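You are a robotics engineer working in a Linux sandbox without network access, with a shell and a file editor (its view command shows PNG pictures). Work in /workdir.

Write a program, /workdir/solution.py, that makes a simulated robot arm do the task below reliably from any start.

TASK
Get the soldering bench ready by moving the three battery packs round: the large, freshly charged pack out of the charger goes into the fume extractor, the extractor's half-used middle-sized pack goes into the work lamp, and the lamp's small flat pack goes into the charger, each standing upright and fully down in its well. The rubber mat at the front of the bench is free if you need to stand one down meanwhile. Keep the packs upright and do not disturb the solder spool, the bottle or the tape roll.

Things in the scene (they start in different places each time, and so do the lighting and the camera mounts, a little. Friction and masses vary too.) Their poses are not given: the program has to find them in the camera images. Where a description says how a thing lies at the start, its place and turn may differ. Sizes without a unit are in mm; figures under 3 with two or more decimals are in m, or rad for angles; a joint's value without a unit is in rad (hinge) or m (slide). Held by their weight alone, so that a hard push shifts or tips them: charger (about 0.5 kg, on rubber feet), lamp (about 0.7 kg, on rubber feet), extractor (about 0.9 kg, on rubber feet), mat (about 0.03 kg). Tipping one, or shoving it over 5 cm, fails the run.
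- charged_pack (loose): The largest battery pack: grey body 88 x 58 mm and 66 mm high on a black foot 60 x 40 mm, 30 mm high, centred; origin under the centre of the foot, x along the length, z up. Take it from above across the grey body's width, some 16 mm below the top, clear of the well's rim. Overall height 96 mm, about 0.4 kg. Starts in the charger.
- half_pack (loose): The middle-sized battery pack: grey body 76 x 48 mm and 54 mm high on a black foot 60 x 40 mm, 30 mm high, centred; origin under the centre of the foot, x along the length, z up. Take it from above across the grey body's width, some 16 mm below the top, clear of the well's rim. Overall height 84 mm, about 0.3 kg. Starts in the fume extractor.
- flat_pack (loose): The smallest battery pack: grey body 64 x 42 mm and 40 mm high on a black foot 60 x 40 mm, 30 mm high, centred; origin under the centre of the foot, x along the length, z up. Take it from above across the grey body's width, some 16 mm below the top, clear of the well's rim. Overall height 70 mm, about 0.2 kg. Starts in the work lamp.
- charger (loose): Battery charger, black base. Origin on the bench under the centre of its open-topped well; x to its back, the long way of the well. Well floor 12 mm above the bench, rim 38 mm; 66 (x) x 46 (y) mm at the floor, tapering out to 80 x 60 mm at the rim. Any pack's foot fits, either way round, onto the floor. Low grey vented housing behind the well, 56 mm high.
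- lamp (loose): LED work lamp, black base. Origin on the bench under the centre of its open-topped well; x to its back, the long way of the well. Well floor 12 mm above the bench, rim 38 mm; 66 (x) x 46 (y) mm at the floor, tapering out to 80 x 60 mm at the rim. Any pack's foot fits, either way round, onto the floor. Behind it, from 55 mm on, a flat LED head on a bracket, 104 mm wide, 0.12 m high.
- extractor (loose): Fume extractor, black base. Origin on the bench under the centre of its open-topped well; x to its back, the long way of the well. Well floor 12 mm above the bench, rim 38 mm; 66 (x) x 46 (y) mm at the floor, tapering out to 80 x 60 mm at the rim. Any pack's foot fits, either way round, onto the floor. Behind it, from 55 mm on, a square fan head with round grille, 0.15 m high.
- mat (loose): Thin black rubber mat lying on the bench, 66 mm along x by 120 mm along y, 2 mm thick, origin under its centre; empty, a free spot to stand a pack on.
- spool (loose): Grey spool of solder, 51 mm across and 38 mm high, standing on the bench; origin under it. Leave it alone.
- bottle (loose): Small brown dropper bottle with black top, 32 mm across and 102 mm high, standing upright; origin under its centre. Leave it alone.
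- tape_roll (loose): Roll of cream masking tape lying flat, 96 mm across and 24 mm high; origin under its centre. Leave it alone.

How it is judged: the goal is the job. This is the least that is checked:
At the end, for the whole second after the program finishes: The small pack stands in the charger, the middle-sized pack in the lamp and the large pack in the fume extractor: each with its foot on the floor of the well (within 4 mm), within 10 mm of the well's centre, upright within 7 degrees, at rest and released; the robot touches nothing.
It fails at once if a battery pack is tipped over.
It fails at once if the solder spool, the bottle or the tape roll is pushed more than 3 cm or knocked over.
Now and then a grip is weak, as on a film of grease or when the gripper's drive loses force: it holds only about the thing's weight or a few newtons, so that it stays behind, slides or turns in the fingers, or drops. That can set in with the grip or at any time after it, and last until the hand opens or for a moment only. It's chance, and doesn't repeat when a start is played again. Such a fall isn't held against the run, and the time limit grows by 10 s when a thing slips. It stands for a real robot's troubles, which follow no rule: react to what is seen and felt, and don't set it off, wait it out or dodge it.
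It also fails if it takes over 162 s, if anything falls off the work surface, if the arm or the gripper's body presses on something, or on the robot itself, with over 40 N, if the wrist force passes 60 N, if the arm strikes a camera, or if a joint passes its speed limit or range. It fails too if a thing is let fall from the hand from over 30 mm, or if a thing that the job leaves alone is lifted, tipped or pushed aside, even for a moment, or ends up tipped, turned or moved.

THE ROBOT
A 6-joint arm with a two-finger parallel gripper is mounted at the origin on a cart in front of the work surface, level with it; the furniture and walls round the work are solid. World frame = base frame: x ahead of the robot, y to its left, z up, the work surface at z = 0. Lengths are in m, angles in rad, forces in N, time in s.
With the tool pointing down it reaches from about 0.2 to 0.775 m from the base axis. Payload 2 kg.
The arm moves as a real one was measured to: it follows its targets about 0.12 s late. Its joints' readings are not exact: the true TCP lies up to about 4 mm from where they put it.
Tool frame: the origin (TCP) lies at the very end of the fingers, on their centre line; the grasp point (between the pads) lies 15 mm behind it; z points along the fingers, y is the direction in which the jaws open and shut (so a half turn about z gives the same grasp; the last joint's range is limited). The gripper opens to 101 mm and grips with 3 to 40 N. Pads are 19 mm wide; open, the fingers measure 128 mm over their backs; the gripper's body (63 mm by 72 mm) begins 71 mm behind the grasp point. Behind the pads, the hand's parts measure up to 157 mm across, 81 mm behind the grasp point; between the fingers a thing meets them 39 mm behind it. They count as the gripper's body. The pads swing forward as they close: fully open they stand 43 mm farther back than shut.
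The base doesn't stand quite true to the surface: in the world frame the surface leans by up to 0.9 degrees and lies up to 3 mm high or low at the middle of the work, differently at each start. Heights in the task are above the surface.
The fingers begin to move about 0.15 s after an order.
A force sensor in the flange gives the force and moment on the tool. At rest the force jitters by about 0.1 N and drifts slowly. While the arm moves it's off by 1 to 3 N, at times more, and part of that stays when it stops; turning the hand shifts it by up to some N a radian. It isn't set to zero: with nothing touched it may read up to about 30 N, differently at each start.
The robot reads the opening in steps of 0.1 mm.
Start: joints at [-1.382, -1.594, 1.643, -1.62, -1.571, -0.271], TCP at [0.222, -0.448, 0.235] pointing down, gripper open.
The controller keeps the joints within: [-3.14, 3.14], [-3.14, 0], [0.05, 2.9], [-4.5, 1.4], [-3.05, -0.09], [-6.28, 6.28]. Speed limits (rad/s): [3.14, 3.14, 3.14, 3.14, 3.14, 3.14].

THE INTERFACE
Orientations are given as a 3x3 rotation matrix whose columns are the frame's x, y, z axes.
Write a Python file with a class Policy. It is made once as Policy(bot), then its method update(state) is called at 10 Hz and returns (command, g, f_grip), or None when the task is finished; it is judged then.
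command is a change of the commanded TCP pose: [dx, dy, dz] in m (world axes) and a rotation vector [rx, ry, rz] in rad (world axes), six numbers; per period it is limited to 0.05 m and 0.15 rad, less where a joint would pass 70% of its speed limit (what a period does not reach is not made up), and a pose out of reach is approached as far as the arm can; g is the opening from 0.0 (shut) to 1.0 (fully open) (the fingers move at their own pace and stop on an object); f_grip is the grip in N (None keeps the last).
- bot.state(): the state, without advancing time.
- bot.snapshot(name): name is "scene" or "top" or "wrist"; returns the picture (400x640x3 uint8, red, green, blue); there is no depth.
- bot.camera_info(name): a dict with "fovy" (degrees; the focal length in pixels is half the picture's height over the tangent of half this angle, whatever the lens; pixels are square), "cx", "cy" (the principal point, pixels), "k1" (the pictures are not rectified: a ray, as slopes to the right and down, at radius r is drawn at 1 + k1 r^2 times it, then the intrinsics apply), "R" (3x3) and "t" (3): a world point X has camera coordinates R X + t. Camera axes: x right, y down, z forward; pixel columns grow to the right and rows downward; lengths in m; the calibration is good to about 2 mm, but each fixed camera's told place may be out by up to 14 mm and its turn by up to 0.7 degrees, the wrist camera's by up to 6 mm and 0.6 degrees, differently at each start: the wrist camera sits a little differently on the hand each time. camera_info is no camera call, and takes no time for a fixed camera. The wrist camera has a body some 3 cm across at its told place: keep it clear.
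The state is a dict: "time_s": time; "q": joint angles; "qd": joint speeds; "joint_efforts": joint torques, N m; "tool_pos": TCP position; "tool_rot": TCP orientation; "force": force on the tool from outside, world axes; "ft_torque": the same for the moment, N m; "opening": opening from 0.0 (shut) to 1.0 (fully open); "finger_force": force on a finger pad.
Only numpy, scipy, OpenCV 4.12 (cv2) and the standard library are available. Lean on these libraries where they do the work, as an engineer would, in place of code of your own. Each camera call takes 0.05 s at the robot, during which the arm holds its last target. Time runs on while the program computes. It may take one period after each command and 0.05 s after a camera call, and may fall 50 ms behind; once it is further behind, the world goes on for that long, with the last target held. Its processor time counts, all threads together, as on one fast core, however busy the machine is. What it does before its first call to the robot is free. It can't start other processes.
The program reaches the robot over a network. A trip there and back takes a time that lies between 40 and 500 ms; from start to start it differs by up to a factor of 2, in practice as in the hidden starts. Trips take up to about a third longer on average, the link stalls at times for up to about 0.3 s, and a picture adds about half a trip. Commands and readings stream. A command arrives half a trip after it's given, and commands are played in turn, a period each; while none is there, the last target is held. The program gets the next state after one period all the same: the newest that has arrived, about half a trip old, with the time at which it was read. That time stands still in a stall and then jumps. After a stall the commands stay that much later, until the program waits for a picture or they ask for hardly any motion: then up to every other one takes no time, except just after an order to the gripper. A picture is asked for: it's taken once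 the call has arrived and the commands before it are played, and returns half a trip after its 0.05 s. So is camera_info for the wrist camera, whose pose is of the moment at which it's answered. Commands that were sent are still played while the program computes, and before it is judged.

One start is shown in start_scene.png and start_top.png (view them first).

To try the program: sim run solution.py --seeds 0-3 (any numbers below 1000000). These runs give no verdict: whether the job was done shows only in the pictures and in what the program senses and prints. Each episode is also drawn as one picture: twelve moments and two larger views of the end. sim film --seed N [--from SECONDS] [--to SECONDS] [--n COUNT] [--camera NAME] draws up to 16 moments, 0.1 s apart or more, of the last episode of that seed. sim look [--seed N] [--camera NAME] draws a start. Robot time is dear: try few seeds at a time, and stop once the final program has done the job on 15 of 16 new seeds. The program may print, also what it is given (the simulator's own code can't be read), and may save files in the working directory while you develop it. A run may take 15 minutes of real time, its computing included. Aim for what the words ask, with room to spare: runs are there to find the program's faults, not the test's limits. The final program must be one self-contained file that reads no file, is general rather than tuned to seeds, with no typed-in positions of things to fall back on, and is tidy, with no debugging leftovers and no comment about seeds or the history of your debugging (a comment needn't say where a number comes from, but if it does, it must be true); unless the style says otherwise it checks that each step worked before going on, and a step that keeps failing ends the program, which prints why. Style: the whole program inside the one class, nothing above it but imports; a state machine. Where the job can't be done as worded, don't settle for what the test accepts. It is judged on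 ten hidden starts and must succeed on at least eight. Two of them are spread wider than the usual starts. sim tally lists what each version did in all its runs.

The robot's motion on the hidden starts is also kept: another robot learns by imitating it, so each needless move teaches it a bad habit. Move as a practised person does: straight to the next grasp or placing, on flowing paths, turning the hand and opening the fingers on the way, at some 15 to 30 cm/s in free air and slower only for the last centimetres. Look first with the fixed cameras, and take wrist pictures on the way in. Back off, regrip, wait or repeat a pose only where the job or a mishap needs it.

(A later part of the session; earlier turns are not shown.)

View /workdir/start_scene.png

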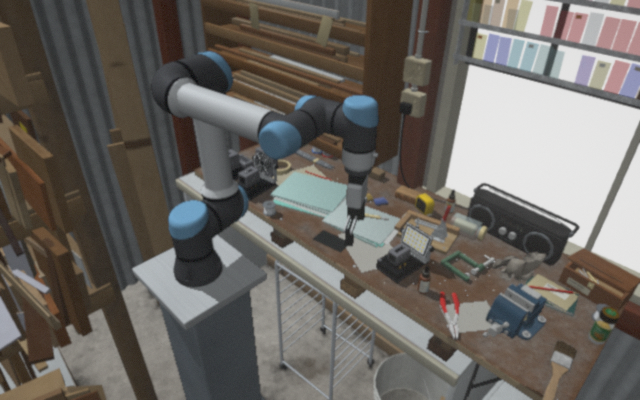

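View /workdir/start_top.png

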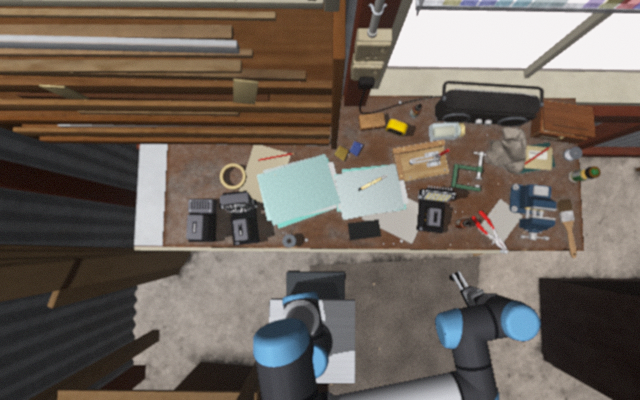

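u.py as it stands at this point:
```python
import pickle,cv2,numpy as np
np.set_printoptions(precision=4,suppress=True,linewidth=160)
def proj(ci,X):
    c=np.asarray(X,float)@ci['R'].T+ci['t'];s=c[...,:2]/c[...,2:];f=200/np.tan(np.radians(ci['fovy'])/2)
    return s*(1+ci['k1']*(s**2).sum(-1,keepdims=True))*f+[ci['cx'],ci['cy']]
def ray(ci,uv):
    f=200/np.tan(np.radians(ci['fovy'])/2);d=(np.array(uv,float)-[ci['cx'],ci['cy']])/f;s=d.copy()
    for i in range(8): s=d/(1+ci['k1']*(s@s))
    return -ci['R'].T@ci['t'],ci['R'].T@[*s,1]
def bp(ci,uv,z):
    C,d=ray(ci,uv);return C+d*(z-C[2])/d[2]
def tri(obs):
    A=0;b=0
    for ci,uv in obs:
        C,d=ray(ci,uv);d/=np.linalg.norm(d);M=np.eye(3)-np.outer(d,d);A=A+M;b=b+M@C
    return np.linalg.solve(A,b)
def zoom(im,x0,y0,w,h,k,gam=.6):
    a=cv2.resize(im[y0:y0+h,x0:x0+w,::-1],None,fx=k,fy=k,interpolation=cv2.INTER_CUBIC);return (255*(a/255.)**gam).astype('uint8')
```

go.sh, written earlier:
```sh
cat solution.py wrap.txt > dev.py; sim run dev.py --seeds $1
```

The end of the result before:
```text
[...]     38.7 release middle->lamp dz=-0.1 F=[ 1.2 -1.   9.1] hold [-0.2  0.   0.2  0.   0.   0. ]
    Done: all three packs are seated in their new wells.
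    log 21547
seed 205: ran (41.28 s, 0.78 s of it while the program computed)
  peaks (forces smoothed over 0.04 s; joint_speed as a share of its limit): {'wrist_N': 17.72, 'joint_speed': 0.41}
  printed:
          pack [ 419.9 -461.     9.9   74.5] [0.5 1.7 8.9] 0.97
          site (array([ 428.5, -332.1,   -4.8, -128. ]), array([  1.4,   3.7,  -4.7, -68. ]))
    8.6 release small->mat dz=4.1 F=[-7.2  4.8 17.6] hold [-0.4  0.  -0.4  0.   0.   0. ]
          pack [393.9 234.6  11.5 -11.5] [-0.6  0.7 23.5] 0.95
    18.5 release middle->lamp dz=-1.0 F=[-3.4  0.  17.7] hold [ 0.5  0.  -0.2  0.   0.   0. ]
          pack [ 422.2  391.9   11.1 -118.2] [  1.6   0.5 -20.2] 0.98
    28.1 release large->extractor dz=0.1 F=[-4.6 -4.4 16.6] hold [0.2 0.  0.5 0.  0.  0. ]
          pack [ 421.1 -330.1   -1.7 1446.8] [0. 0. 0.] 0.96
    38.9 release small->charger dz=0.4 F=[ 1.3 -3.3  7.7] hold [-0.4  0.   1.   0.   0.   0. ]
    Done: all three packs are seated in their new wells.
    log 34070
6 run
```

```bash
cd /workdir; sed -n 425,665p solution.py; python3 -c "
from u import *
L=pickle.load(open('d/run_51948.pkl','rb'))['log'];t=np.array([l['st']['time_s'] for l in L]);P=np.array([l['st']['tool_pos'] for l in L]);k=np.r_[True,np.diff(t)>.02];t,P=t[k],P[k]
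v=np.linalg.norm(np.diff(P,axis=0),axis=1)/np.diff(t);a=np.full((900,1600,3),255,'uint8')
cv2.polylines(a,[np.c_[800-P[:,1]*1500,450-P[:,2]*1500].astype('i')],0,(200,0,0),1)
cv2.polylines(a,[np.c_[t[1:]*38,880-v*1000].astype('i')],0,(0,0,200),1)
for y in (0,.15,.3): cv2.line(a,(0,int(880-y*1000)),(1600,int(880-y*1000)),(150,150,150))
cv2.imwrite('/tmp/z1.png',a);print(v.max(),(v<.01).mean())"
```

View /tmp/z1.png

```text
        steps = int(lead / 0.03) + 1
        self.path = [self.raised(self.target, lead * (step + 1) / steps) for step in range(steps)]

    def brake(self):
        """Comes to a stop within the next step of the path, and no lower than the hand is now."""
        self.path = [self.target + share * (ahead - self.target) for ahead in self.path[:1] for share in (0.6, 0.85)]
        if self.target[2] < self.now["tool_pos"][2]:
            self.draw_back()

    def plan(self, *legs, end_speed=0.0, settle=False):
        """Makes the path, one target a period, along legs (pose, speed[, corner radius])."""
        points, limits = [self.target], [self.FAST]
        for (corner, speed, *radius), following in zip(legs, legs[1:] + (None,)):
            start, leave, arrive = points[-1], corner, corner
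            if following is not None:
                before, after = (np.linalg.norm((pose - corner) * self.METRIC) + 1e-9
                                 for pose in (start, following[0]))
                leave = corner + (start - corner) * min(radius[0] / before, 1.0)
                arrive = corner + (following[0] - corner) * min(radius[0] / after, 0.6)
            u = np.linspace(0, 1, 41)[1:, None]
            points += list(start + (leave - start) * u)
            points += list((1 - u) ** 2 * leave + 2 * u * (1 - u) * corner + u ** 2 * arrive)
            limits += [speed] * 80
        points, speeds = np.array(points), np.array(limits)
        keep = np.r_[True, np.linalg.norm(np.diff(points, axis=0), axis=1) > 1e-8]
        points, speeds = points[keep], speeds[keep]
        if len(points) < 3:
            self.path = [legs[-1][0]]
            return
        steps = np.diff(points, axis=0) * self.METRIC
        lengths = np.linalg.norm(steps, axis=1)
        bend = np.linalg.norm(np.diff(steps / lengths[:, None], axis=0), axis=1)
        curvature = 2 * bend / (lengths[1:] + lengths[:-1]) + 1e-9
        speeds[1:-1] = np.minimum(speeds[1:-1], np.sqrt(1.5 * self.ACCELERATION / curvature))
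        speeds[0], speeds[-1] = 0.0, end_speed
        along = np.r_[0, np.cumsum(lengths)]
        speeds = np.sqrt((speeds ** 2 + 2 * self.ACCELERATION * abs(along[:, None] - along)).min(axis=1))
        times = np.r_[0, np.cumsum(2 * lengths / (speeds[1:] + speeds[:-1]))]
        ticks = np.linspace(0, times[-1], int(np.ceil(times[-1] / self.PERIOD)) + 1)[1:]
        self.path = list(np.column_stack([np.interp(ticks, times, axis) for axis in points.T]))
        if settle:
            self.path.append(self.path[-1])

    def plan_carry(self):
        """Plans an arch from the grasp to above the destination, over any head in the way."""
        end = self.hand_pose_for(self.spot())
        length, width, _ = self.SIZE[self.pack]
        outline = np.array([(x * (length / 2 + 3), y * (width / 2 + 20), 0)
                            for x in (-1, 0, 1) for y in (-1, 0, 1)]) / 1000
        swept = np.vstack([self.moved(self.matrix(pose), outline)
                           for pose in np.linspace(self.target, end, 60)])
        height, radius = self.CARRY_HEIGHT, 0.08
        for name, top in self.HEAD_TOP.items():
            x, y, _ = self.moved(np.linalg.inv(self.matrix(self.site[name])), swept).T
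            if np.any((x > 0.055) & (x < 0.135) & (abs(y) < 0.075)):
                height, radius = max(height, top + 0.03), 0.055
        height -= self.in_hand[2, 3]
        self.plan((self.at_height(self.target, height), self.FAST, radius),
                  (self.at_height(end, height), self.FAST, radius),
                  (self.raised(end, self.HOVER), self.FAST))

    # ------------------------------------------------------------------ cameras

    @staticmethod
    def camera(info):
        """A camera as (lens, frame), the frame taking world points to camera coordinates."""
        focal = 200 / np.tan(np.radians(info["fovy"]) / 2)
        frame = np.eye(4)
        frame[:3, :3], frame[:3, 3] = info["R"], info["t"]
        return (focal, np.array([info["cx"], info["cy"]]), info["k1"]), frame

    def project(self, camera, points):
        (focal, centre, k1), frame = camera
        local = self.moved(frame, points)
        slopes = local[..., :2] / local[..., 2:]
        return centre + focal * slopes * (1 + k1 * (slopes ** 2).sum(axis=-1, keepdims=True))

    @staticmethod
    def eye(camera):
        return np.linalg.inv(camera[1])[:3, 3]

    def back_project(self, camera, pixel, z):
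        """The point at height z that is seen at a pixel."""
        (focal, centre, k1), frame = camera
        intrinsics = np.array([[focal, 0, centre[0]], [0, focal, centre[1]], [0, 0, 1]])
        slopes = cv2.undistortPoints(np.array([[pixel]], float), intrinsics, np.array([k1, 0, 0, 0]))
        ray, eye = frame[:3, :3].T @ np.r_[slopes.ravel(), 1], self.eye(camera)
        return eye + ray * (z - eye[2]) / ray[2]

    def shifted(self, camera, pose, height, pixels):
        """The pose slid sideways so that its point at a height moves by some pixels."""
        anchor = self.raised(pose, height)[:3]
        seen = self.back_project(camera, self.project(camera, anchor) + pixels, anchor[2])
        return np.r_[seen[:2], pose[2:]]

    def wrist_view(self):
        """A grey wrist picture and the camera that took it."""
        picture = self.bot.snapshot("wrist").mean(axis=2, dtype=np.float32)
        self.read(self.bot.state())
        if np.linalg.norm(self.now["tool_pos"] - self.target[:3]) > 0.001 + 0.15 * np.linalg.norm(self.now["qd"][:3]):
            self.target = self.hand_pose()      # too far off for lag: the controller fell short
        # The picture is a little older than the state, so the hand was farther from its target.
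        pose = self.target + 3 * (self.hand_pose() - self.target)
        return picture, (self.lens, self.mount @ np.linalg.inv(self.matrix(pose)))

    # ------------------------------------------------------------------ rough places, from above

    @staticmethod
    def contrast(grey, warmth):
        """Local contrast in brightness and in brownness, which lighting changes little."""
        layers = cv2.GaussianBlur(np.dstack([3.0 * np.log(grey + 10), 6.0 * warmth]), (0, 0), 0.6)
        return np.tanh(layers - cv2.GaussianBlur(layers, (0, 0), 4.0)).astype(np.float32)

    def appearance(self, name):
        """Quadrilaterals with their brightness, in drawing order, for a site seen from above."""
        def patch(x0, x1, half_width, z0, z1, shade):
            return [([(x0, -half_width, z0), (x1, -half_width, z1),
                      (x1, half_width, z1), (x0, half_width, z0)], shade)]

        def box(x0, x1, half_width, z0, z1, shade):
            sides = [([(x0, y, z0), (x1, y, z0), (x1, y, z1), (x0, y, z1)], 25) for y in (-half_width, half_width)]
            return patch(x0, x1, half_width, z0, z0, 25) + sides + patch(x0, x1, half_width, z1, z1, shade)

        if name == "mat":
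            return patch(-33, 33, 60, 2, 2, 30)
        pack = self.FIRST_PACK[name]
        length, width, height = self.SIZE[pack]
        top = height + 12
        faces = box(-55, 55, 46, 0, 38, 30)
        if name == "charger":
            faces += box(53, 98, 43, 0, 56, 125) + patch(62, 92, 30, 56, 56, 80)
        else:
            faces += box(55, 85, 52, 0, 90, 30)
        faces += box(-length / 2, length / 2, width / 2, 42, top, 120) + patch(-20, 17, 6.5, top, top, 30)
        if self.LIT[pack]:
            faces += patch(-17, -17 + 7.5 * self.LIT[pack], 3, top, top, 200)
        if name == "lamp":
            faces += patch(60, 82, 48, 55, 120, 115) + patch(82, 94, 52, 120, 116, 30)
        if name == "extractor":
            faces += box(80, 118, 48, 60, 140, 25)
            faces += patch(64, 85, 44, 70, 150, 75) + patch(85, 120, 46, 150, 140, 110)
        return faces

    def match_site(self, picture, camera, faces, pose, reach):
        """Correlates a drawing at the pose with the picture up to some pixels away."""
        corners = np.array([quad for quad, _ in faces]) / 1000
        quads = self.project(camera, self.moved(self.matrix(pose), corners))
        corner = np.floor(quads.min(axis=(0, 1))).astype(int) - 6
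        size = np.ceil(quads.max(axis=(0, 1))).astype(int) + 7 - corner
        drawing = np.full((3 * size[1], 3 * size[0], 2), (85, 0.2), np.float32)
        for quad, (_, shade) in zip(quads, faces):
            cv2.fillConvexPoly(drawing, np.rint(3 * (quad - corner) + 1).astype(np.int32), (shade, 0))
        drawing = cv2.GaussianBlur(cv2.resize(drawing, size, interpolation=cv2.INTER_AREA), (0, 0), 0.7)
        template = self.contrast(*cv2.split(drawing))[4:-4, 4:-4]
        low, high = np.maximum(corner + 4 - reach, 0), np.maximum(corner + size - 4 + reach, 0)
        window = picture[low[1]:high[1], low[0]:high[0]]
        if window.shape[0] < template.shape[0] or window.shape[1] < template.shape[1]:
            return -1.0, pose
        _, score, _, best = cv2.minMaxLoc(cv2.matchTemplate(window, template, cv2.TM_CCOEFF_NORMED))
        return score, self.shifted(camera, pose, 0.0, low + best - corner - 4)

    def off_colour(self, tint, camera, pose):
        """How far the footprint of a site at the pose is from plain black or grey."""
        grid = np.array(list(itertools.product(np.linspace(-0.027, 0.027, 7), np.linspace(-0.04, 0.04, 9), [0.0])))
        pixels = self.project(camera, self.moved(self.matrix(pose), grid)).astype(np.float32)
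        return float(np.median(cv2.remap(tint, pixels[None], None, cv2.INTER_LINEAR, borderValue=1.0)))

    def likely_places(self, picture, camera, names, count):
        """The distinct poses within the arm's reach that look most like any of the named things."""
        matches = [self.match_site(picture, camera, faces, np.array([x, y, 0, yaw, 0, 0]), 33)
                   for faces in map(self.appearance, names)
                   for x in (0.37, 0.59) for y in np.linspace(-0.55, 0.55, 6) for yaw in np.linspace(-0.6, 0.6, 5)]
        places = []
        for _, pose in sorted(matches, key=lambda match: -match[0]):
            if len(places) < count and all(self.apart(pose, other) > 0.07 for other in places):
                places.append(pose)
        return places

    def rate_place(self, picture, tint, camera, name, place):
        """The score and pose of the named thing at about this place."""
        faces = self.appearance(name)
        score, pose = max((self.match_site(picture, camera, faces, place + [0, 0, 0, turn, 0, 0], 7)
                           for turn in np.linspace(-0.24, 0.24, 9)), key=lambda match: match[0])
        return score - 2 * self.off_colour(tint, camera, pose), pose

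    def find_sites(self, colours, info):
        """The three wells in the top picture, and the places that may be the mat, best first."""
        red, green, blue = cv2.split(colours.astype(np.float32))
        warmth = (red - blue) / (red + blue + 20)
        picture, camera = self.contrast((red + green + blue) / 3, warmth), self.camera(info)
        tint = np.maximum(abs(cv2.blur(warmth, (3, 3))) - 0.06, 0)
        ratings = [[self.rate_place(picture, tint, camera, name, place) for name in self.FIRST_PACK]
                   for place in self.likely_places(picture, camera, self.FIRST_PACK, 7)]
        scores = np.array([[score for score, _ in row] for row in ratings])
        rows, columns = linear_sum_assignment(scores + scores.max(axis=1, keepdims=True), maximize=True)
        if scores[rows].max(axis=1).min() < 0.3:
            return {}, []
        wells = {list(self.FIRST_PACK)[column]: self.raised(ratings[row][column][1], self.FLOOR)
                 for row, column in zip(rows, columns)}
        mats = [self.rate_place(picture, tint, camera, "mat", place)
                for place in self.likely_places(picture, camera, ["mat"], 8)
                if all(self.apart(place, well) > 0.08 for well in wells.values())]
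        return wells, [self.raised(pose, self.MAT_TOP) for score, pose in sorted(mats, key=lambda mat: -mat[0])
                       if score > 0.3]

    # ------------------------------------------------------------------ edge models

    @staticmethod
    def edge(start, end, count, bright_side=(0, 0, 0)):
        """Samples of an edge: each a point, one farther along and one on its bright side if known, in m."""
        points = np.linspace(start, end, count)
        along = np.subtract(end, start) / np.linalg.norm(np.subtract(end, start))
        return np.stack([points, points + along, points + bright_side], axis=1) / 1000

    def hand_edges(self, eye):
        edges = []
        for side in (1, -1):
            for start, end in np.array(self.HAND_OUTLINE) * (1, side, 1):
                bright = side * np.cross(end - start, start - 1000 * eye)
                edges.append(self.edge(start, end, 8, bright / np.linalg.norm(bright)))
        return np.vstack(edges)

    def pack_edges(self, eye):
        """The gauge, the end label and the rounded long sides as seen from a point in the pack's frame."""
        length, width, top = self.SIZE[self.pack]
        eye, rounding = 1000 * eye, 6.0
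        edges = []
        for side in (1, -1):
            edges.append(self.edge((-17, side * 6.4, top), (17, side * 6.4, top), 12, (0, side, 0)))
            edges += [self.edge((side * 19.9, flank * 3.6, top), (side * 19.9, flank * 5, top), 3, (side, 0, 0))
                      for flank in (1, -1)]
            if side * eye[1] < width / 2 + 10:
                axis = np.array([0, side * (width / 2 - rounding), top - rounding])
                sight = (axis - eye)[1:] / np.linalg.norm((axis - eye)[1:])
                _, y, z = axis + side * rounding * np.array([0, -sight[1], sight[0]])
                edges.append(self.edge((7 - length / 2, y, z), (length / 2 - 16, y, z), 12))
            if side * eye[0] > length / 2 + 25:
                x, y = side * length / 2, 0.312 * width
                edges += [self.edge((x, flank * y, 0.8 * top), (x, flank * y, self.FOOT + 12), 5, (0, flank, 0))
                          for flank in (1, -1)]
        return np.vstack(edges)
0.2797477990373661 0.056910569105691054
```

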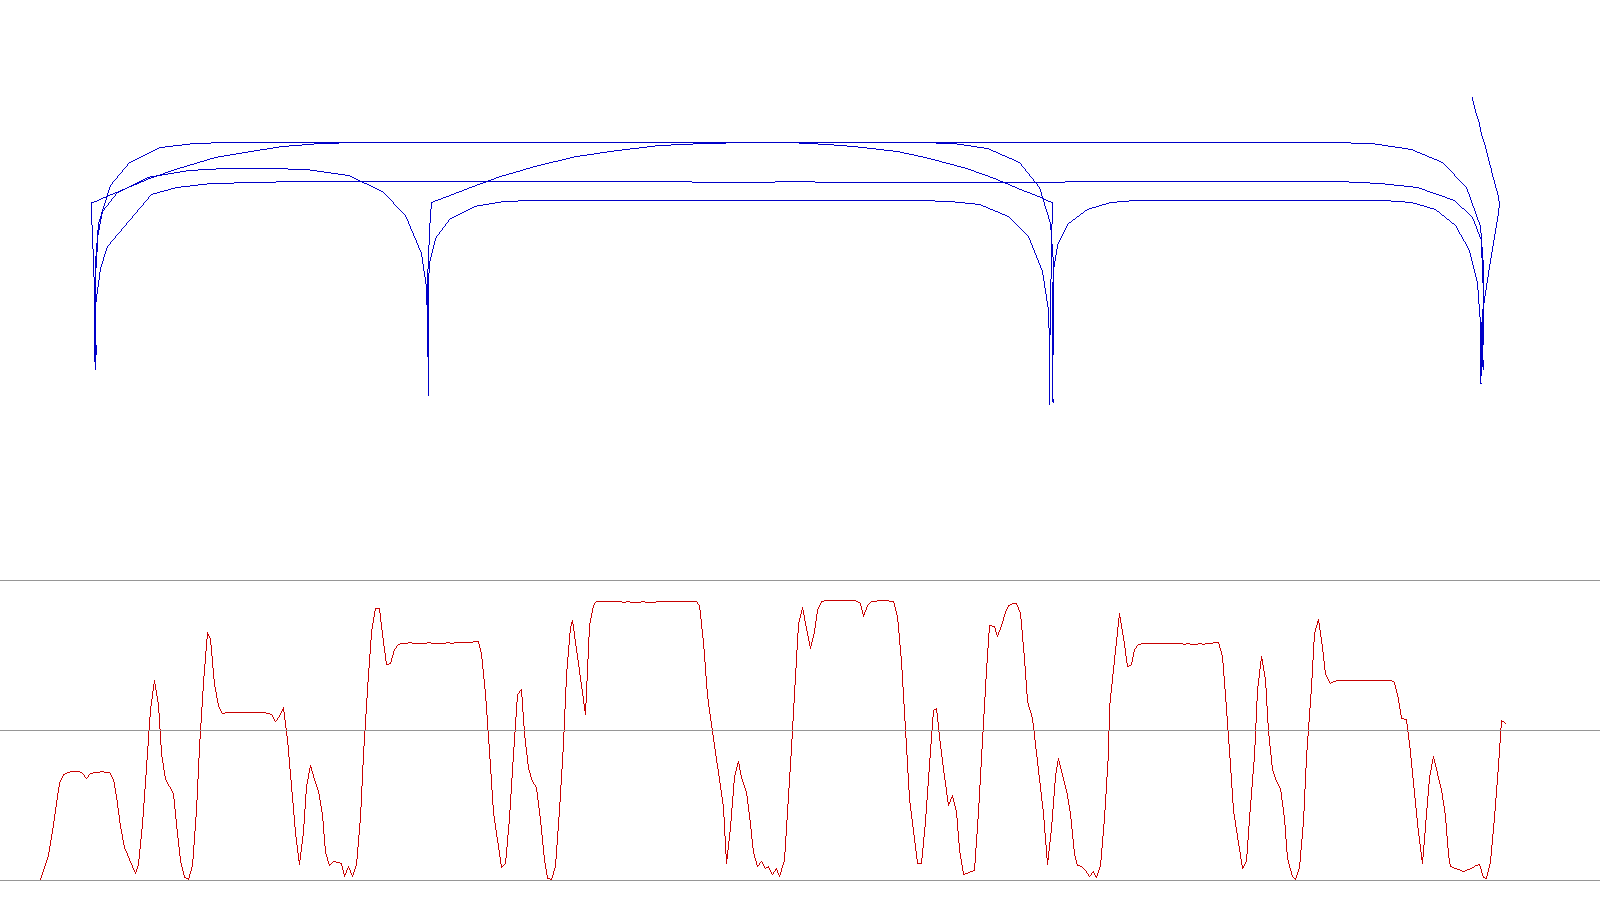

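```bash
cd /workdir && cat go.sh && md5sum solution.py && sim tally | tail -30 && sh go.sh 206-210 | grep -v drawn
```

```text
cat solution.py wrap.txt > dev.py; sim run dev.py --seeds $1
39d89bad3e3804ff0c0bcc0de7e706d0  solution.py
version 1, probe0.py: 1 runs, on seeds 1; peak wrist force 0 N, highest fall 0 mm, largest shift of a thing to be left alone 0 mm
version 2, probe1.py: 1 runs, on seeds 1; peak wrist force 1 N, highest fall 0 mm, largest shift of a thing to be left alone 0 mm
version 3, probe2.py: 12 runs, on seeds 2-13; peak wrist force 0 N, highest fall 0 mm, largest shift of a thing to be left alone 0 mm
version 4, dev.py: 1 runs, on seeds 1; peak wrist force 50 N, highest fall 0 mm, largest shift of a thing to be left alone 0 mm
version 5, dev.py: 4 runs, on seeds 2-5; peak wrist force 17 N, highest fall 0 mm, largest shift of a thing to be left alone 0 mm
version 6, dev.py: 6 runs, on seeds 7,12-14,20-21; peak wrist force 19 N, highest fall 0 mm, largest shift of a thing to be left alone 0 mm
version 7, dev.py: 4 runs, on seeds 12,51,95,108; peak wrist force 17 N, highest fall 0 mm, largest shift of a thing to be left alone 0 mm
version 8, devinj.py: 1 runs, on seeds 51; peak wrist force 28 N, highest fall 878 mm, largest shift of a thing to be left alone 0 mm
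version 9, devinj.py: 1 runs, on seeds 51; peak wrist force 32 N, highest fall 38 mm, largest shift of a thing to be left alone 0 mm
version 10, dev.py: 6 runs, on seeds 200-205; peak wrist force 18 N, highest fall 0 mm, largest shift of a thing to be left alone 0 mm
The program as it stands hasn't run.
seed 206: ran (40.61 s, 0.72 s of it while the program computed)
  peaks (forces smoothed over 0.04 s; joint_speed as a share of its limit): {'wrist_N': 17.13, 'joint_speed': 0.43}
  printed:
          pack [ 446.4 -455.6    8.4  -95. ] [  1.4  -0.  -10.8] 0.97
          site (array([ 414.3, -224. ,   -6.1, -154.5]), array([  1.1,   4.6,  -4.5, -34.5]))
    8.5 release small->mat dz=3.7 F=[-5.7  4.1 17.5] hold [-0.   0.  -0.6  0.   0.   0. ]
          pack [414.3 429.3   7.4 115.3] [ -1.3   0.1 -18.8] 0.99
    19.4 release middle->lamp dz=0.1 F=[-2.7  0.8 10.8] hold [ 0.4  0.  -0.6  0.   0.   0. ]
          pack [408.  269.9   7.7  16. ] [ 0.  -0.5 -8.3] 0.93
    28.0 release large->extractor dz=-0.7 F=[-4.4 -2.8 17.5] hold [ 0.4  0.  -0.3  0.   0.   0. ]
          pack [ 406.8 -221.4   -5.8 1412.8] [0. 0. 0.] 0.84
    38.2 release small->charger dz=-0.9 F=[-3.4 -1.8 18. ] hold [-1.1  0.   3.7  0.   0.   0. ]
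    Done: all three packs are seated in their new wells.
    log 19862
seed 207: ran (41.78 s, 0.73 s of it while the program computed)
  peaks (forces smoothed over 0.04 s; joint_speed as a share of its limit): {'wrist_N': 15.74, 'joint_speed': 0.43}
  printed:
          pack [ 458.9 -424.5   14.3 -114.1] [-0.1  0.2  6.8] 0.97
          site (array([ 403.6, -274.5,    3.7,   -1.5]), array([ 4.7, -0.9, -0.5, -1.5]))
    8.7 release small->mat dz=0.9 F=[-1.4 -2.3  9.7] hold [ 0.5  0.  -1.   0.   0.   0. ]
          pack [443.7 508.1  13.3 -17.2] [  0.3  -2.3 -19. ] 0.95
    20.3 release middle->lamp dz=-0.7 F=[-3.3  2.3 16.8] hold [ 0.5  0.  -0.   0.   0.   0. ]
          pack [412.9 250.2  15.  106.5] [-0.9  1.3 -3.2] 0.91
    28.8 release large->extractor dz=-0.0 F=[-3.5 -0.3 19.7] hold [ 0.3  0.  -0.1  0.   0.   0. ]
          pack [ 396.5 -273.9    1.3 1565.4] [0. 0. 0.] 0.94
    39.4 release small->charger dz=-0.8 F=[-2.8 -0.3 17.2] hold [-1.1  0.   3.3  0.   0.   0. ]
    Done: all three packs are seated in their new wells.
    log 33458
seed 208: ran (40.28 s, 0.69 s of it while the program computed)
  peaks (forces smoothed over 0.04 s; joint_speed as a share of its limit): {'wrist_N': 16.78, 'joint_speed': 0.41}
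  printed:
          pack [ 440.  -474.8   10.3  152.8] [ -1.2  -0.1 -18.6] 0.96
          site (array([ 416.7, -167.1,    0. ,   24.7]), array([-0.1,  4.7, -0.2, 24.7]))
    8.7 release small->mat dz=2.5 F=[-1.7 -2.8  9. ] hold [-0.2  0.  -0.8  0.   0.   0. ]
          pack [437.9 259.8  15.6  90.8] [ 0.3  1.9 34.7] 0.89
    18.8 release middle->lamp dz=-1.0 F=[-2.3  2.8 16. ] hold [ 0.7  0.  -1.1  0.   0.   0. ]
          pack [436.7 412.9  15.4  57.9] [ -0.2  -1.7 -16.6] 0.88
    28.0 release large->extractor dz=-1.0 F=[-4.5 -2.3 20.1] hold [ 0.4  0.  -0.3  0.   0.   0. ]
          pack [ 409.1 -166.7    1.2 1595.5] [0. 0. 0.] 0.84
    37.9 release small->charger dz=-0.7 F=[-2.9 -3.4 18.9] hold [-0.6  0.   0.6  0.   0.   0. ]
    Done: all three packs are seated in their new wells.
    log 49942
seed 209: ran (40.9 s, 0.76 s of it while the program computed)
  peaks (forces smoothed over 0.04 s; joint_speed as a share of its limit): {'wrist_N': 14.8, 'joint_speed': 0.43}
  printed:
          pack [ 450.8 -411.4   14.1 -133.3] [ 0.1 -2.1 -7.8] 0.88
          site (array([ 402.5, -235.1,    3.9,  -68.4]), array([-2.1,  0.8, -0.2, -8.4]))
    8.6 release large->mat dz=0.7 F=[-1.9 -2.7 17. ] hold [-0.2  0.   0.3  0.   0.   0. ]
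          pack [474.  443.7  11.7  84.4] [ -0.6   0.6 -12.8] 0.97
    19.9 release small->charger dz=0.0 F=[-1.4 -0.8  8.1] hold [ 0.6  0.  -0.5  0.   0.   0. ]
          pack [417.4 272.   13.  113.2] [ 0.7  1.7 25.5] 0.95
    28.6 release middle->lamp dz=1.8 F=[0.5 0.1 5.3] hold [0.3 0.  0.  0.  0.  0. ]
          pack [ 395.7 -234.2    4.4 1503.2] [0. 0. 0.] 0.7
    38.5 release large->extractor dz=0.3 F=[1.7 1.8 8.2] hold [-0.3  0.  -0.   0.   0.   0. ]
    Done: all three packs are seated in their new wells.
    log 81656
seed 210: ran (40.78 s, 0.67 s of it while the program computed)
  peaks (forces smoothed over 0.04 s; joint_speed as a share of its limit): {'wrist_N': 16.56, 'joint_speed': 0.41}
  printed:
          pack [ 428.2 -495.8   14.3  -88.3] [-0.1 -0.   3. ] 0.97
          site None
          site (array([ 410.5, -153.2,   -0.9,    1.2]), array([-0.1,  0.3, -5.1,  1.2]))
    8.9 release small->mat dz=2.4 F=[-2.6  2.4 16. ] hold [ 0.1  0.  -0.8  0.   0.   0. ]
          pack [450.9 347.8   7.4  30.3] [-1.4  0.7 13.9] 0.93
    19.2 release middle->lamp dz=-1.2 F=[-4.7  2.8 14.7] hold [ 0.3  0.  -0.2  0.   0.   0. ]
          pack [428.5 496.9   5.5 -32.2] [ 1.6  0.8 24.6] 0.97
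    28.4 release large->extractor dz=0.1 F=[-4.4 -2.9 15.1] hold [0.  0.  0.6 0.  0.  0. ]
          pack [ 403.  -152.    -0.3 1569.8] [0. 0. 0.] 0.97
    38.4 release small->charger dz=0.5 F=[-0.5 -0.5 10.2] hold [-0.6  0.   1.6  0.   0.   0. ]
    Done: all three packs are seated in their new wells.
    log 70614
5 run
```

```bash
cd /workdir && sim run solution.py --seeds 211-215; ls pics | grep -E '20[0-9]|21[0-5]'
```

```text
seed 211: ran (40.68 s, 0.7 s of it while the program computed)
  peaks (forces smoothed over 0.04 s; joint_speed as a share of its limit): {'wrist_N': 17.46, 'joint_speed': 0.43}
  printed:
    Done: all three packs are seated in their new wells.
seed 212: ran (40.77 s, 0.71 s of it while the program computed)
  peaks (forces smoothed over 0.04 s; joint_speed as a share of its limit): {'wrist_N': 19.07, 'joint_speed': 0.42}
  printed:
    Done: all three packs are seated in their new wells.
seed 213: ran (40.31 s, 0.72 s of it while the program computed)
  peaks (forces smoothed over 0.04 s; joint_speed as a share of its limit): {'wrist_N': 16.28, 'joint_speed': 0.42}
  printed:
    Done: all three packs are seated in their new wells.
seed 214: ran (39.48 s, 0.64 s of it while the program computed)
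  peaks (forces smoothed over 0.04 s; joint_speed as a share of its limit): {'wrist_N': 17.18, 'joint_speed': 0.42}
  printed:
    Done: all three packs are seated in their new wells.
seed 215: ran (41.22 s, 0.7 s of it while the program computed)
  peaks (forces smoothed over 0.04 s; joint_speed as a share of its limit): {'wrist_N': 16.44, 'joint_speed': 0.43}
  printed:
    Done: all three packs are seated in their new wells.
seed 211 drawn, picture: /workdir/pics/film_47_211.png
seed 212 drawn, picture: /workdir/pics/film_47_212.png
seed 213 drawn, picture: /workdir/pics/film_47_213.png
seed 214 drawn, picture: /workdir/pics/film_47_214.png
seed 215 drawn, picture: /workdir/pics/film_47_215.png
5 run
film_37_200.png
film_37_201.png
film_37_202.png
film_37_203.png
film_37_204.png
film_37_205.png
film_42_206.png
film_42_207.png
film_42_208.png
film_42_209.png
film_42_210.png
film_47_211.png
film_47_212.png
film_47_213.png
film_47_214.png
film_47_215.png
```

View /workdir/pics/film_47_211.png

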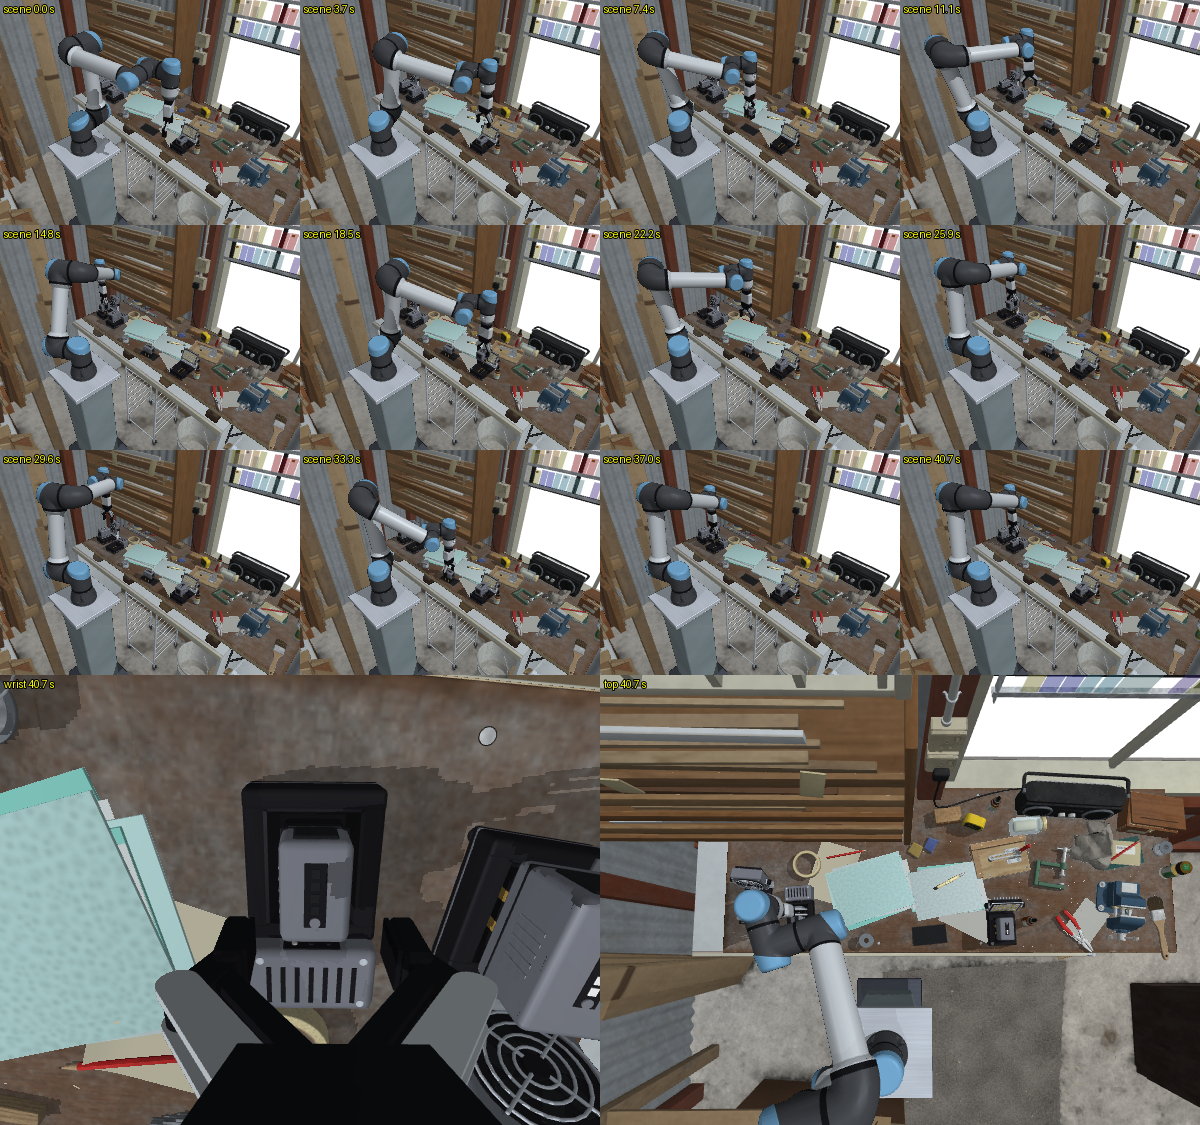

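```bash
cd /workdir && python3 - <<'E'
import cv2, glob, numpy as np
fs=sorted(glob.glob('pics/film_*_2[01][0-9].png'),key=lambda f:f[-7:])
for k in range(2):
    rows=[]
    for f in fs[8*k:8*k+8]:
        im=cv2.imread(f)
        w=cv2.resize(im[675:,:600],(320,240),interpolation=cv2.INTER_AREA)
        t=cv2.resize(im[675+130:675+330,690:1090],(480,240),interpolation=cv2.INTER_CUBIC)
        r=np.hstack([w,t]); cv2.putText(r,f[-7:-4],(330,25),0,0.8,(0,255,255),2); rows.append(r)
    cv2.imwrite(f'ends{k}.png',np.vstack([np.hstack(rows[i:i+2]) for i in range(0,8,2)]))
E
sim tally | tail -4
```

View /workdir/ends0.png

View /workdir/ends1.png

```text
version 8, devinj.py: 1 runs, on seeds 51; peak wrist force 28 N, highest fall 878 mm, largest shift of a thing to be left alone 0 mm
version 9, devinj.py: 1 runs, on seeds 51; peak wrist force 32 N, highest fall 38 mm, largest shift of a thing to be left alone 0 mm
version 10, dev.py: 11 runs, on seeds 200-210; peak wrist force 18 N, highest fall 0 mm, largest shift of a thing to be left alone 0 mm
version 11, solution.py as it stands: 5 runs, on seeds 211-215; peak wrist force 19 N, highest fall 0 mm, largest shift of a thing to be left alone 0 mm
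```

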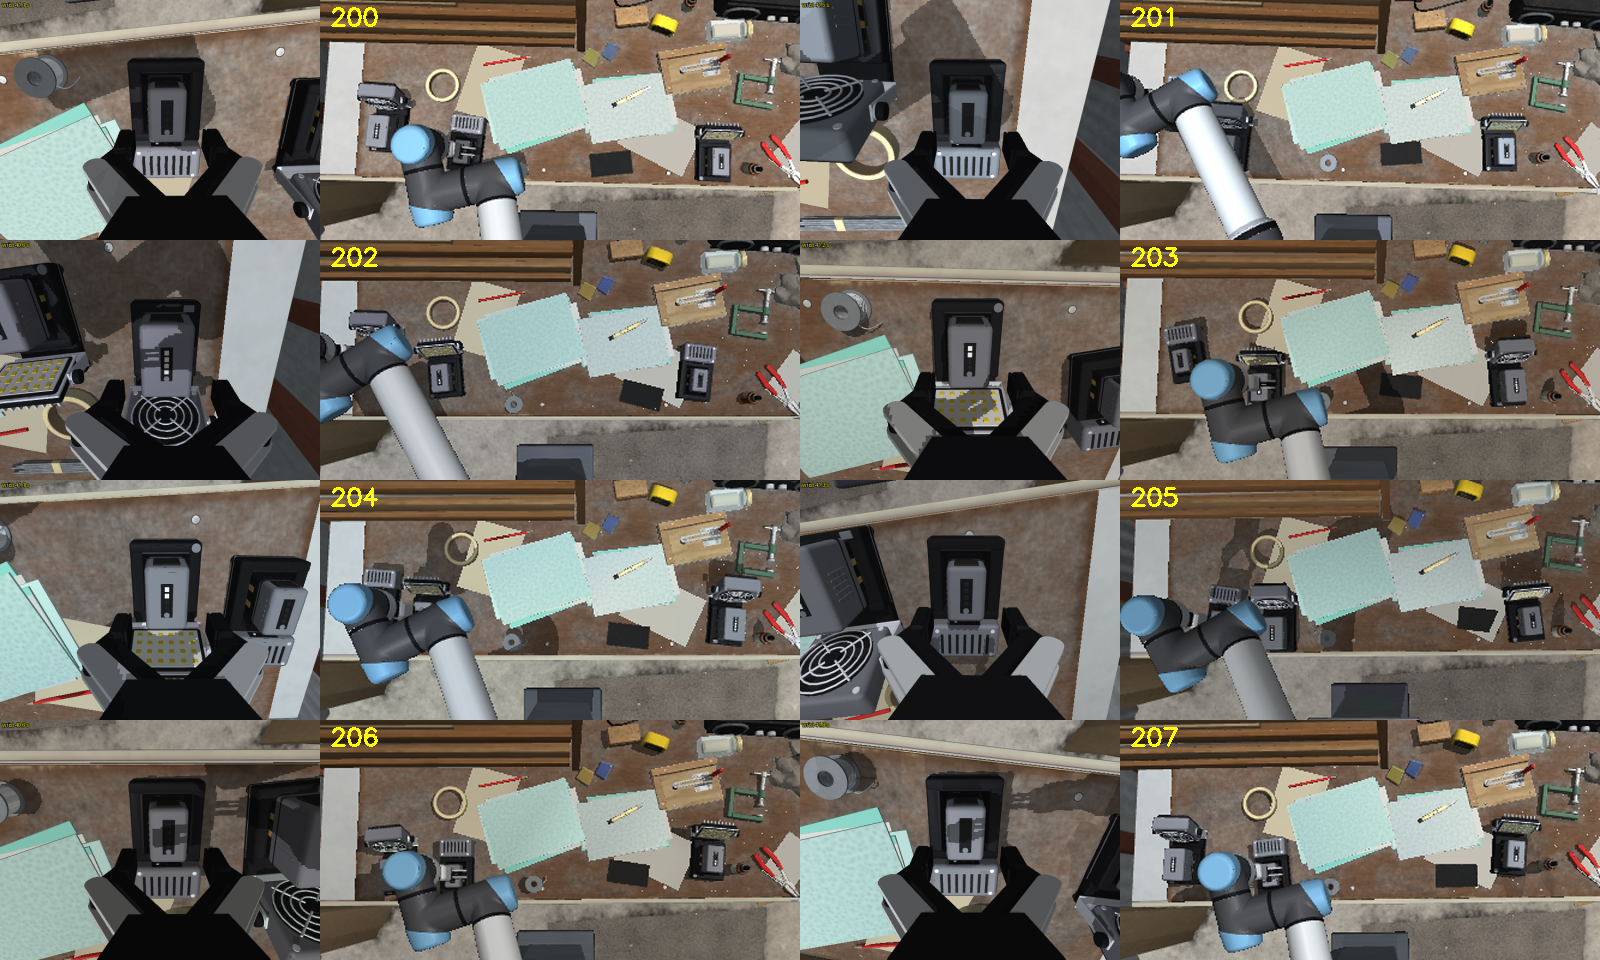

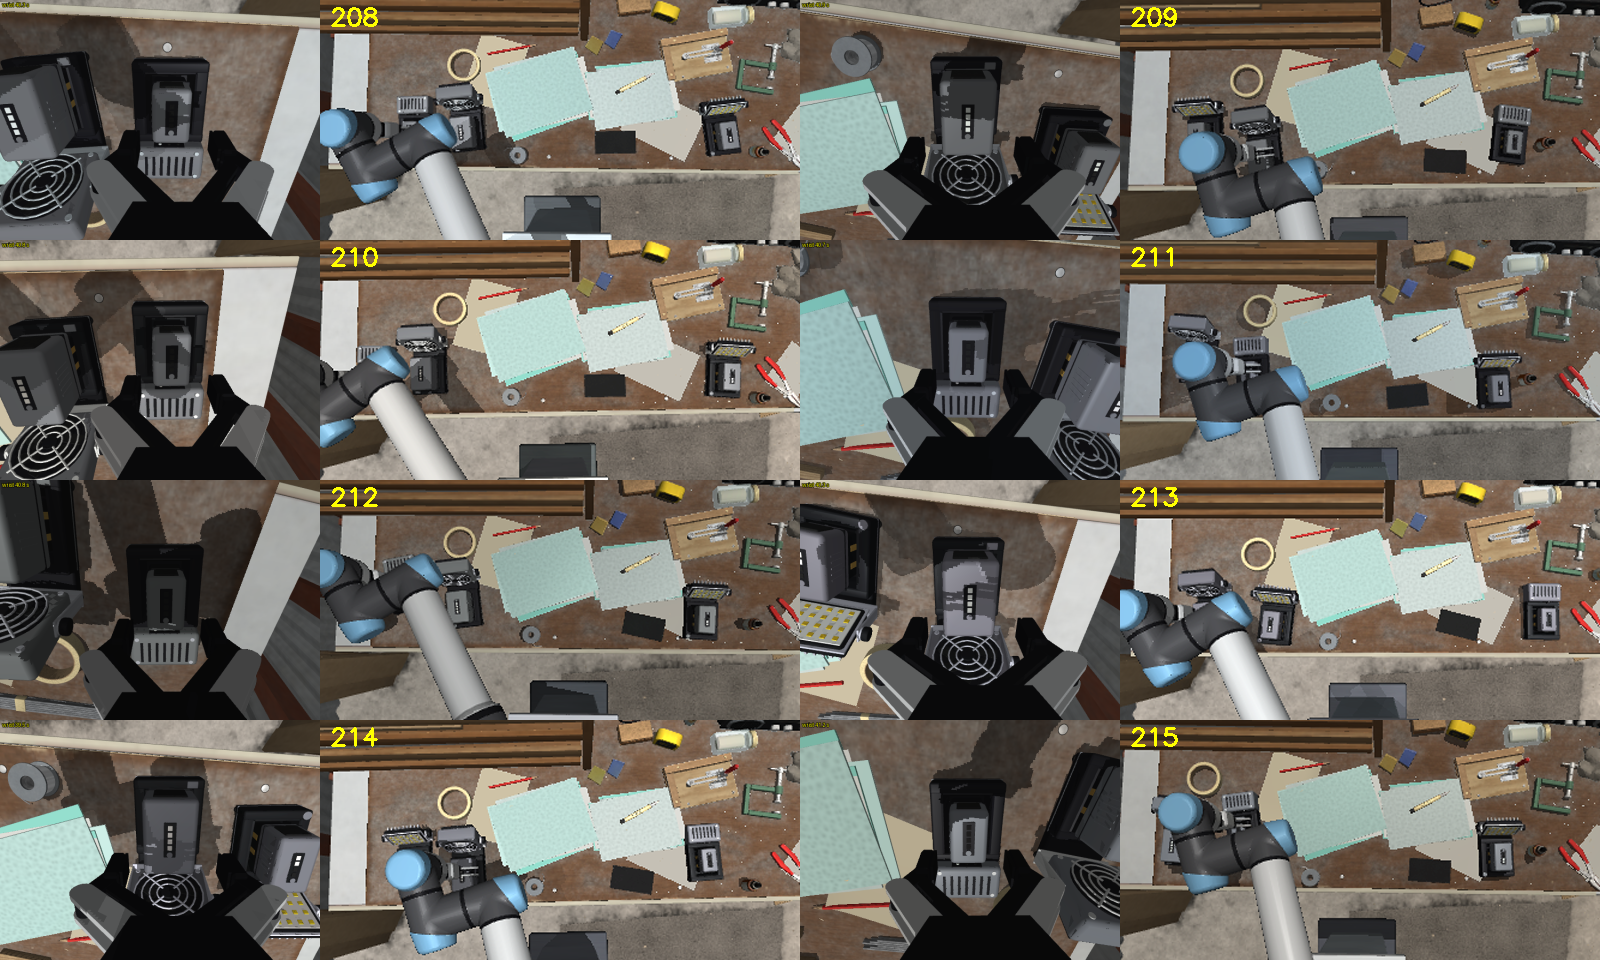

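```bash
cd /workdir && md5sum solution.py && python3 - <<'E'
import ast
t=ast.parse(open('solution.py').read())
print([type(n).__name__ for n in t.body])
E
head -12 solution.py; grep -nE 'open\(|seed|print\(|pickle|imwrite|imread' solution.py
```

```text
39d89bad3e3804ff0c0bcc0de7e706d0  solution.py
['Import', 'Import', 'Import', 'ImportFrom', 'ImportFrom', 'ImportFrom', 'ClassDef']
import itertools

import cv2
import numpy as np
from scipy.ndimage import maximum_filter1d
from scipy.optimize import least_squares, linear_sum_assignment
from scipy.spatial.transform import Rotation


class Policy:
    """Moves three battery packs round their wells, standing one on the mat meanwhile.

97:        print("Giving up:", reason)
107:        print("Trying again:", message)
321:        print("Done: all three packs are seated in their new wells.")
```

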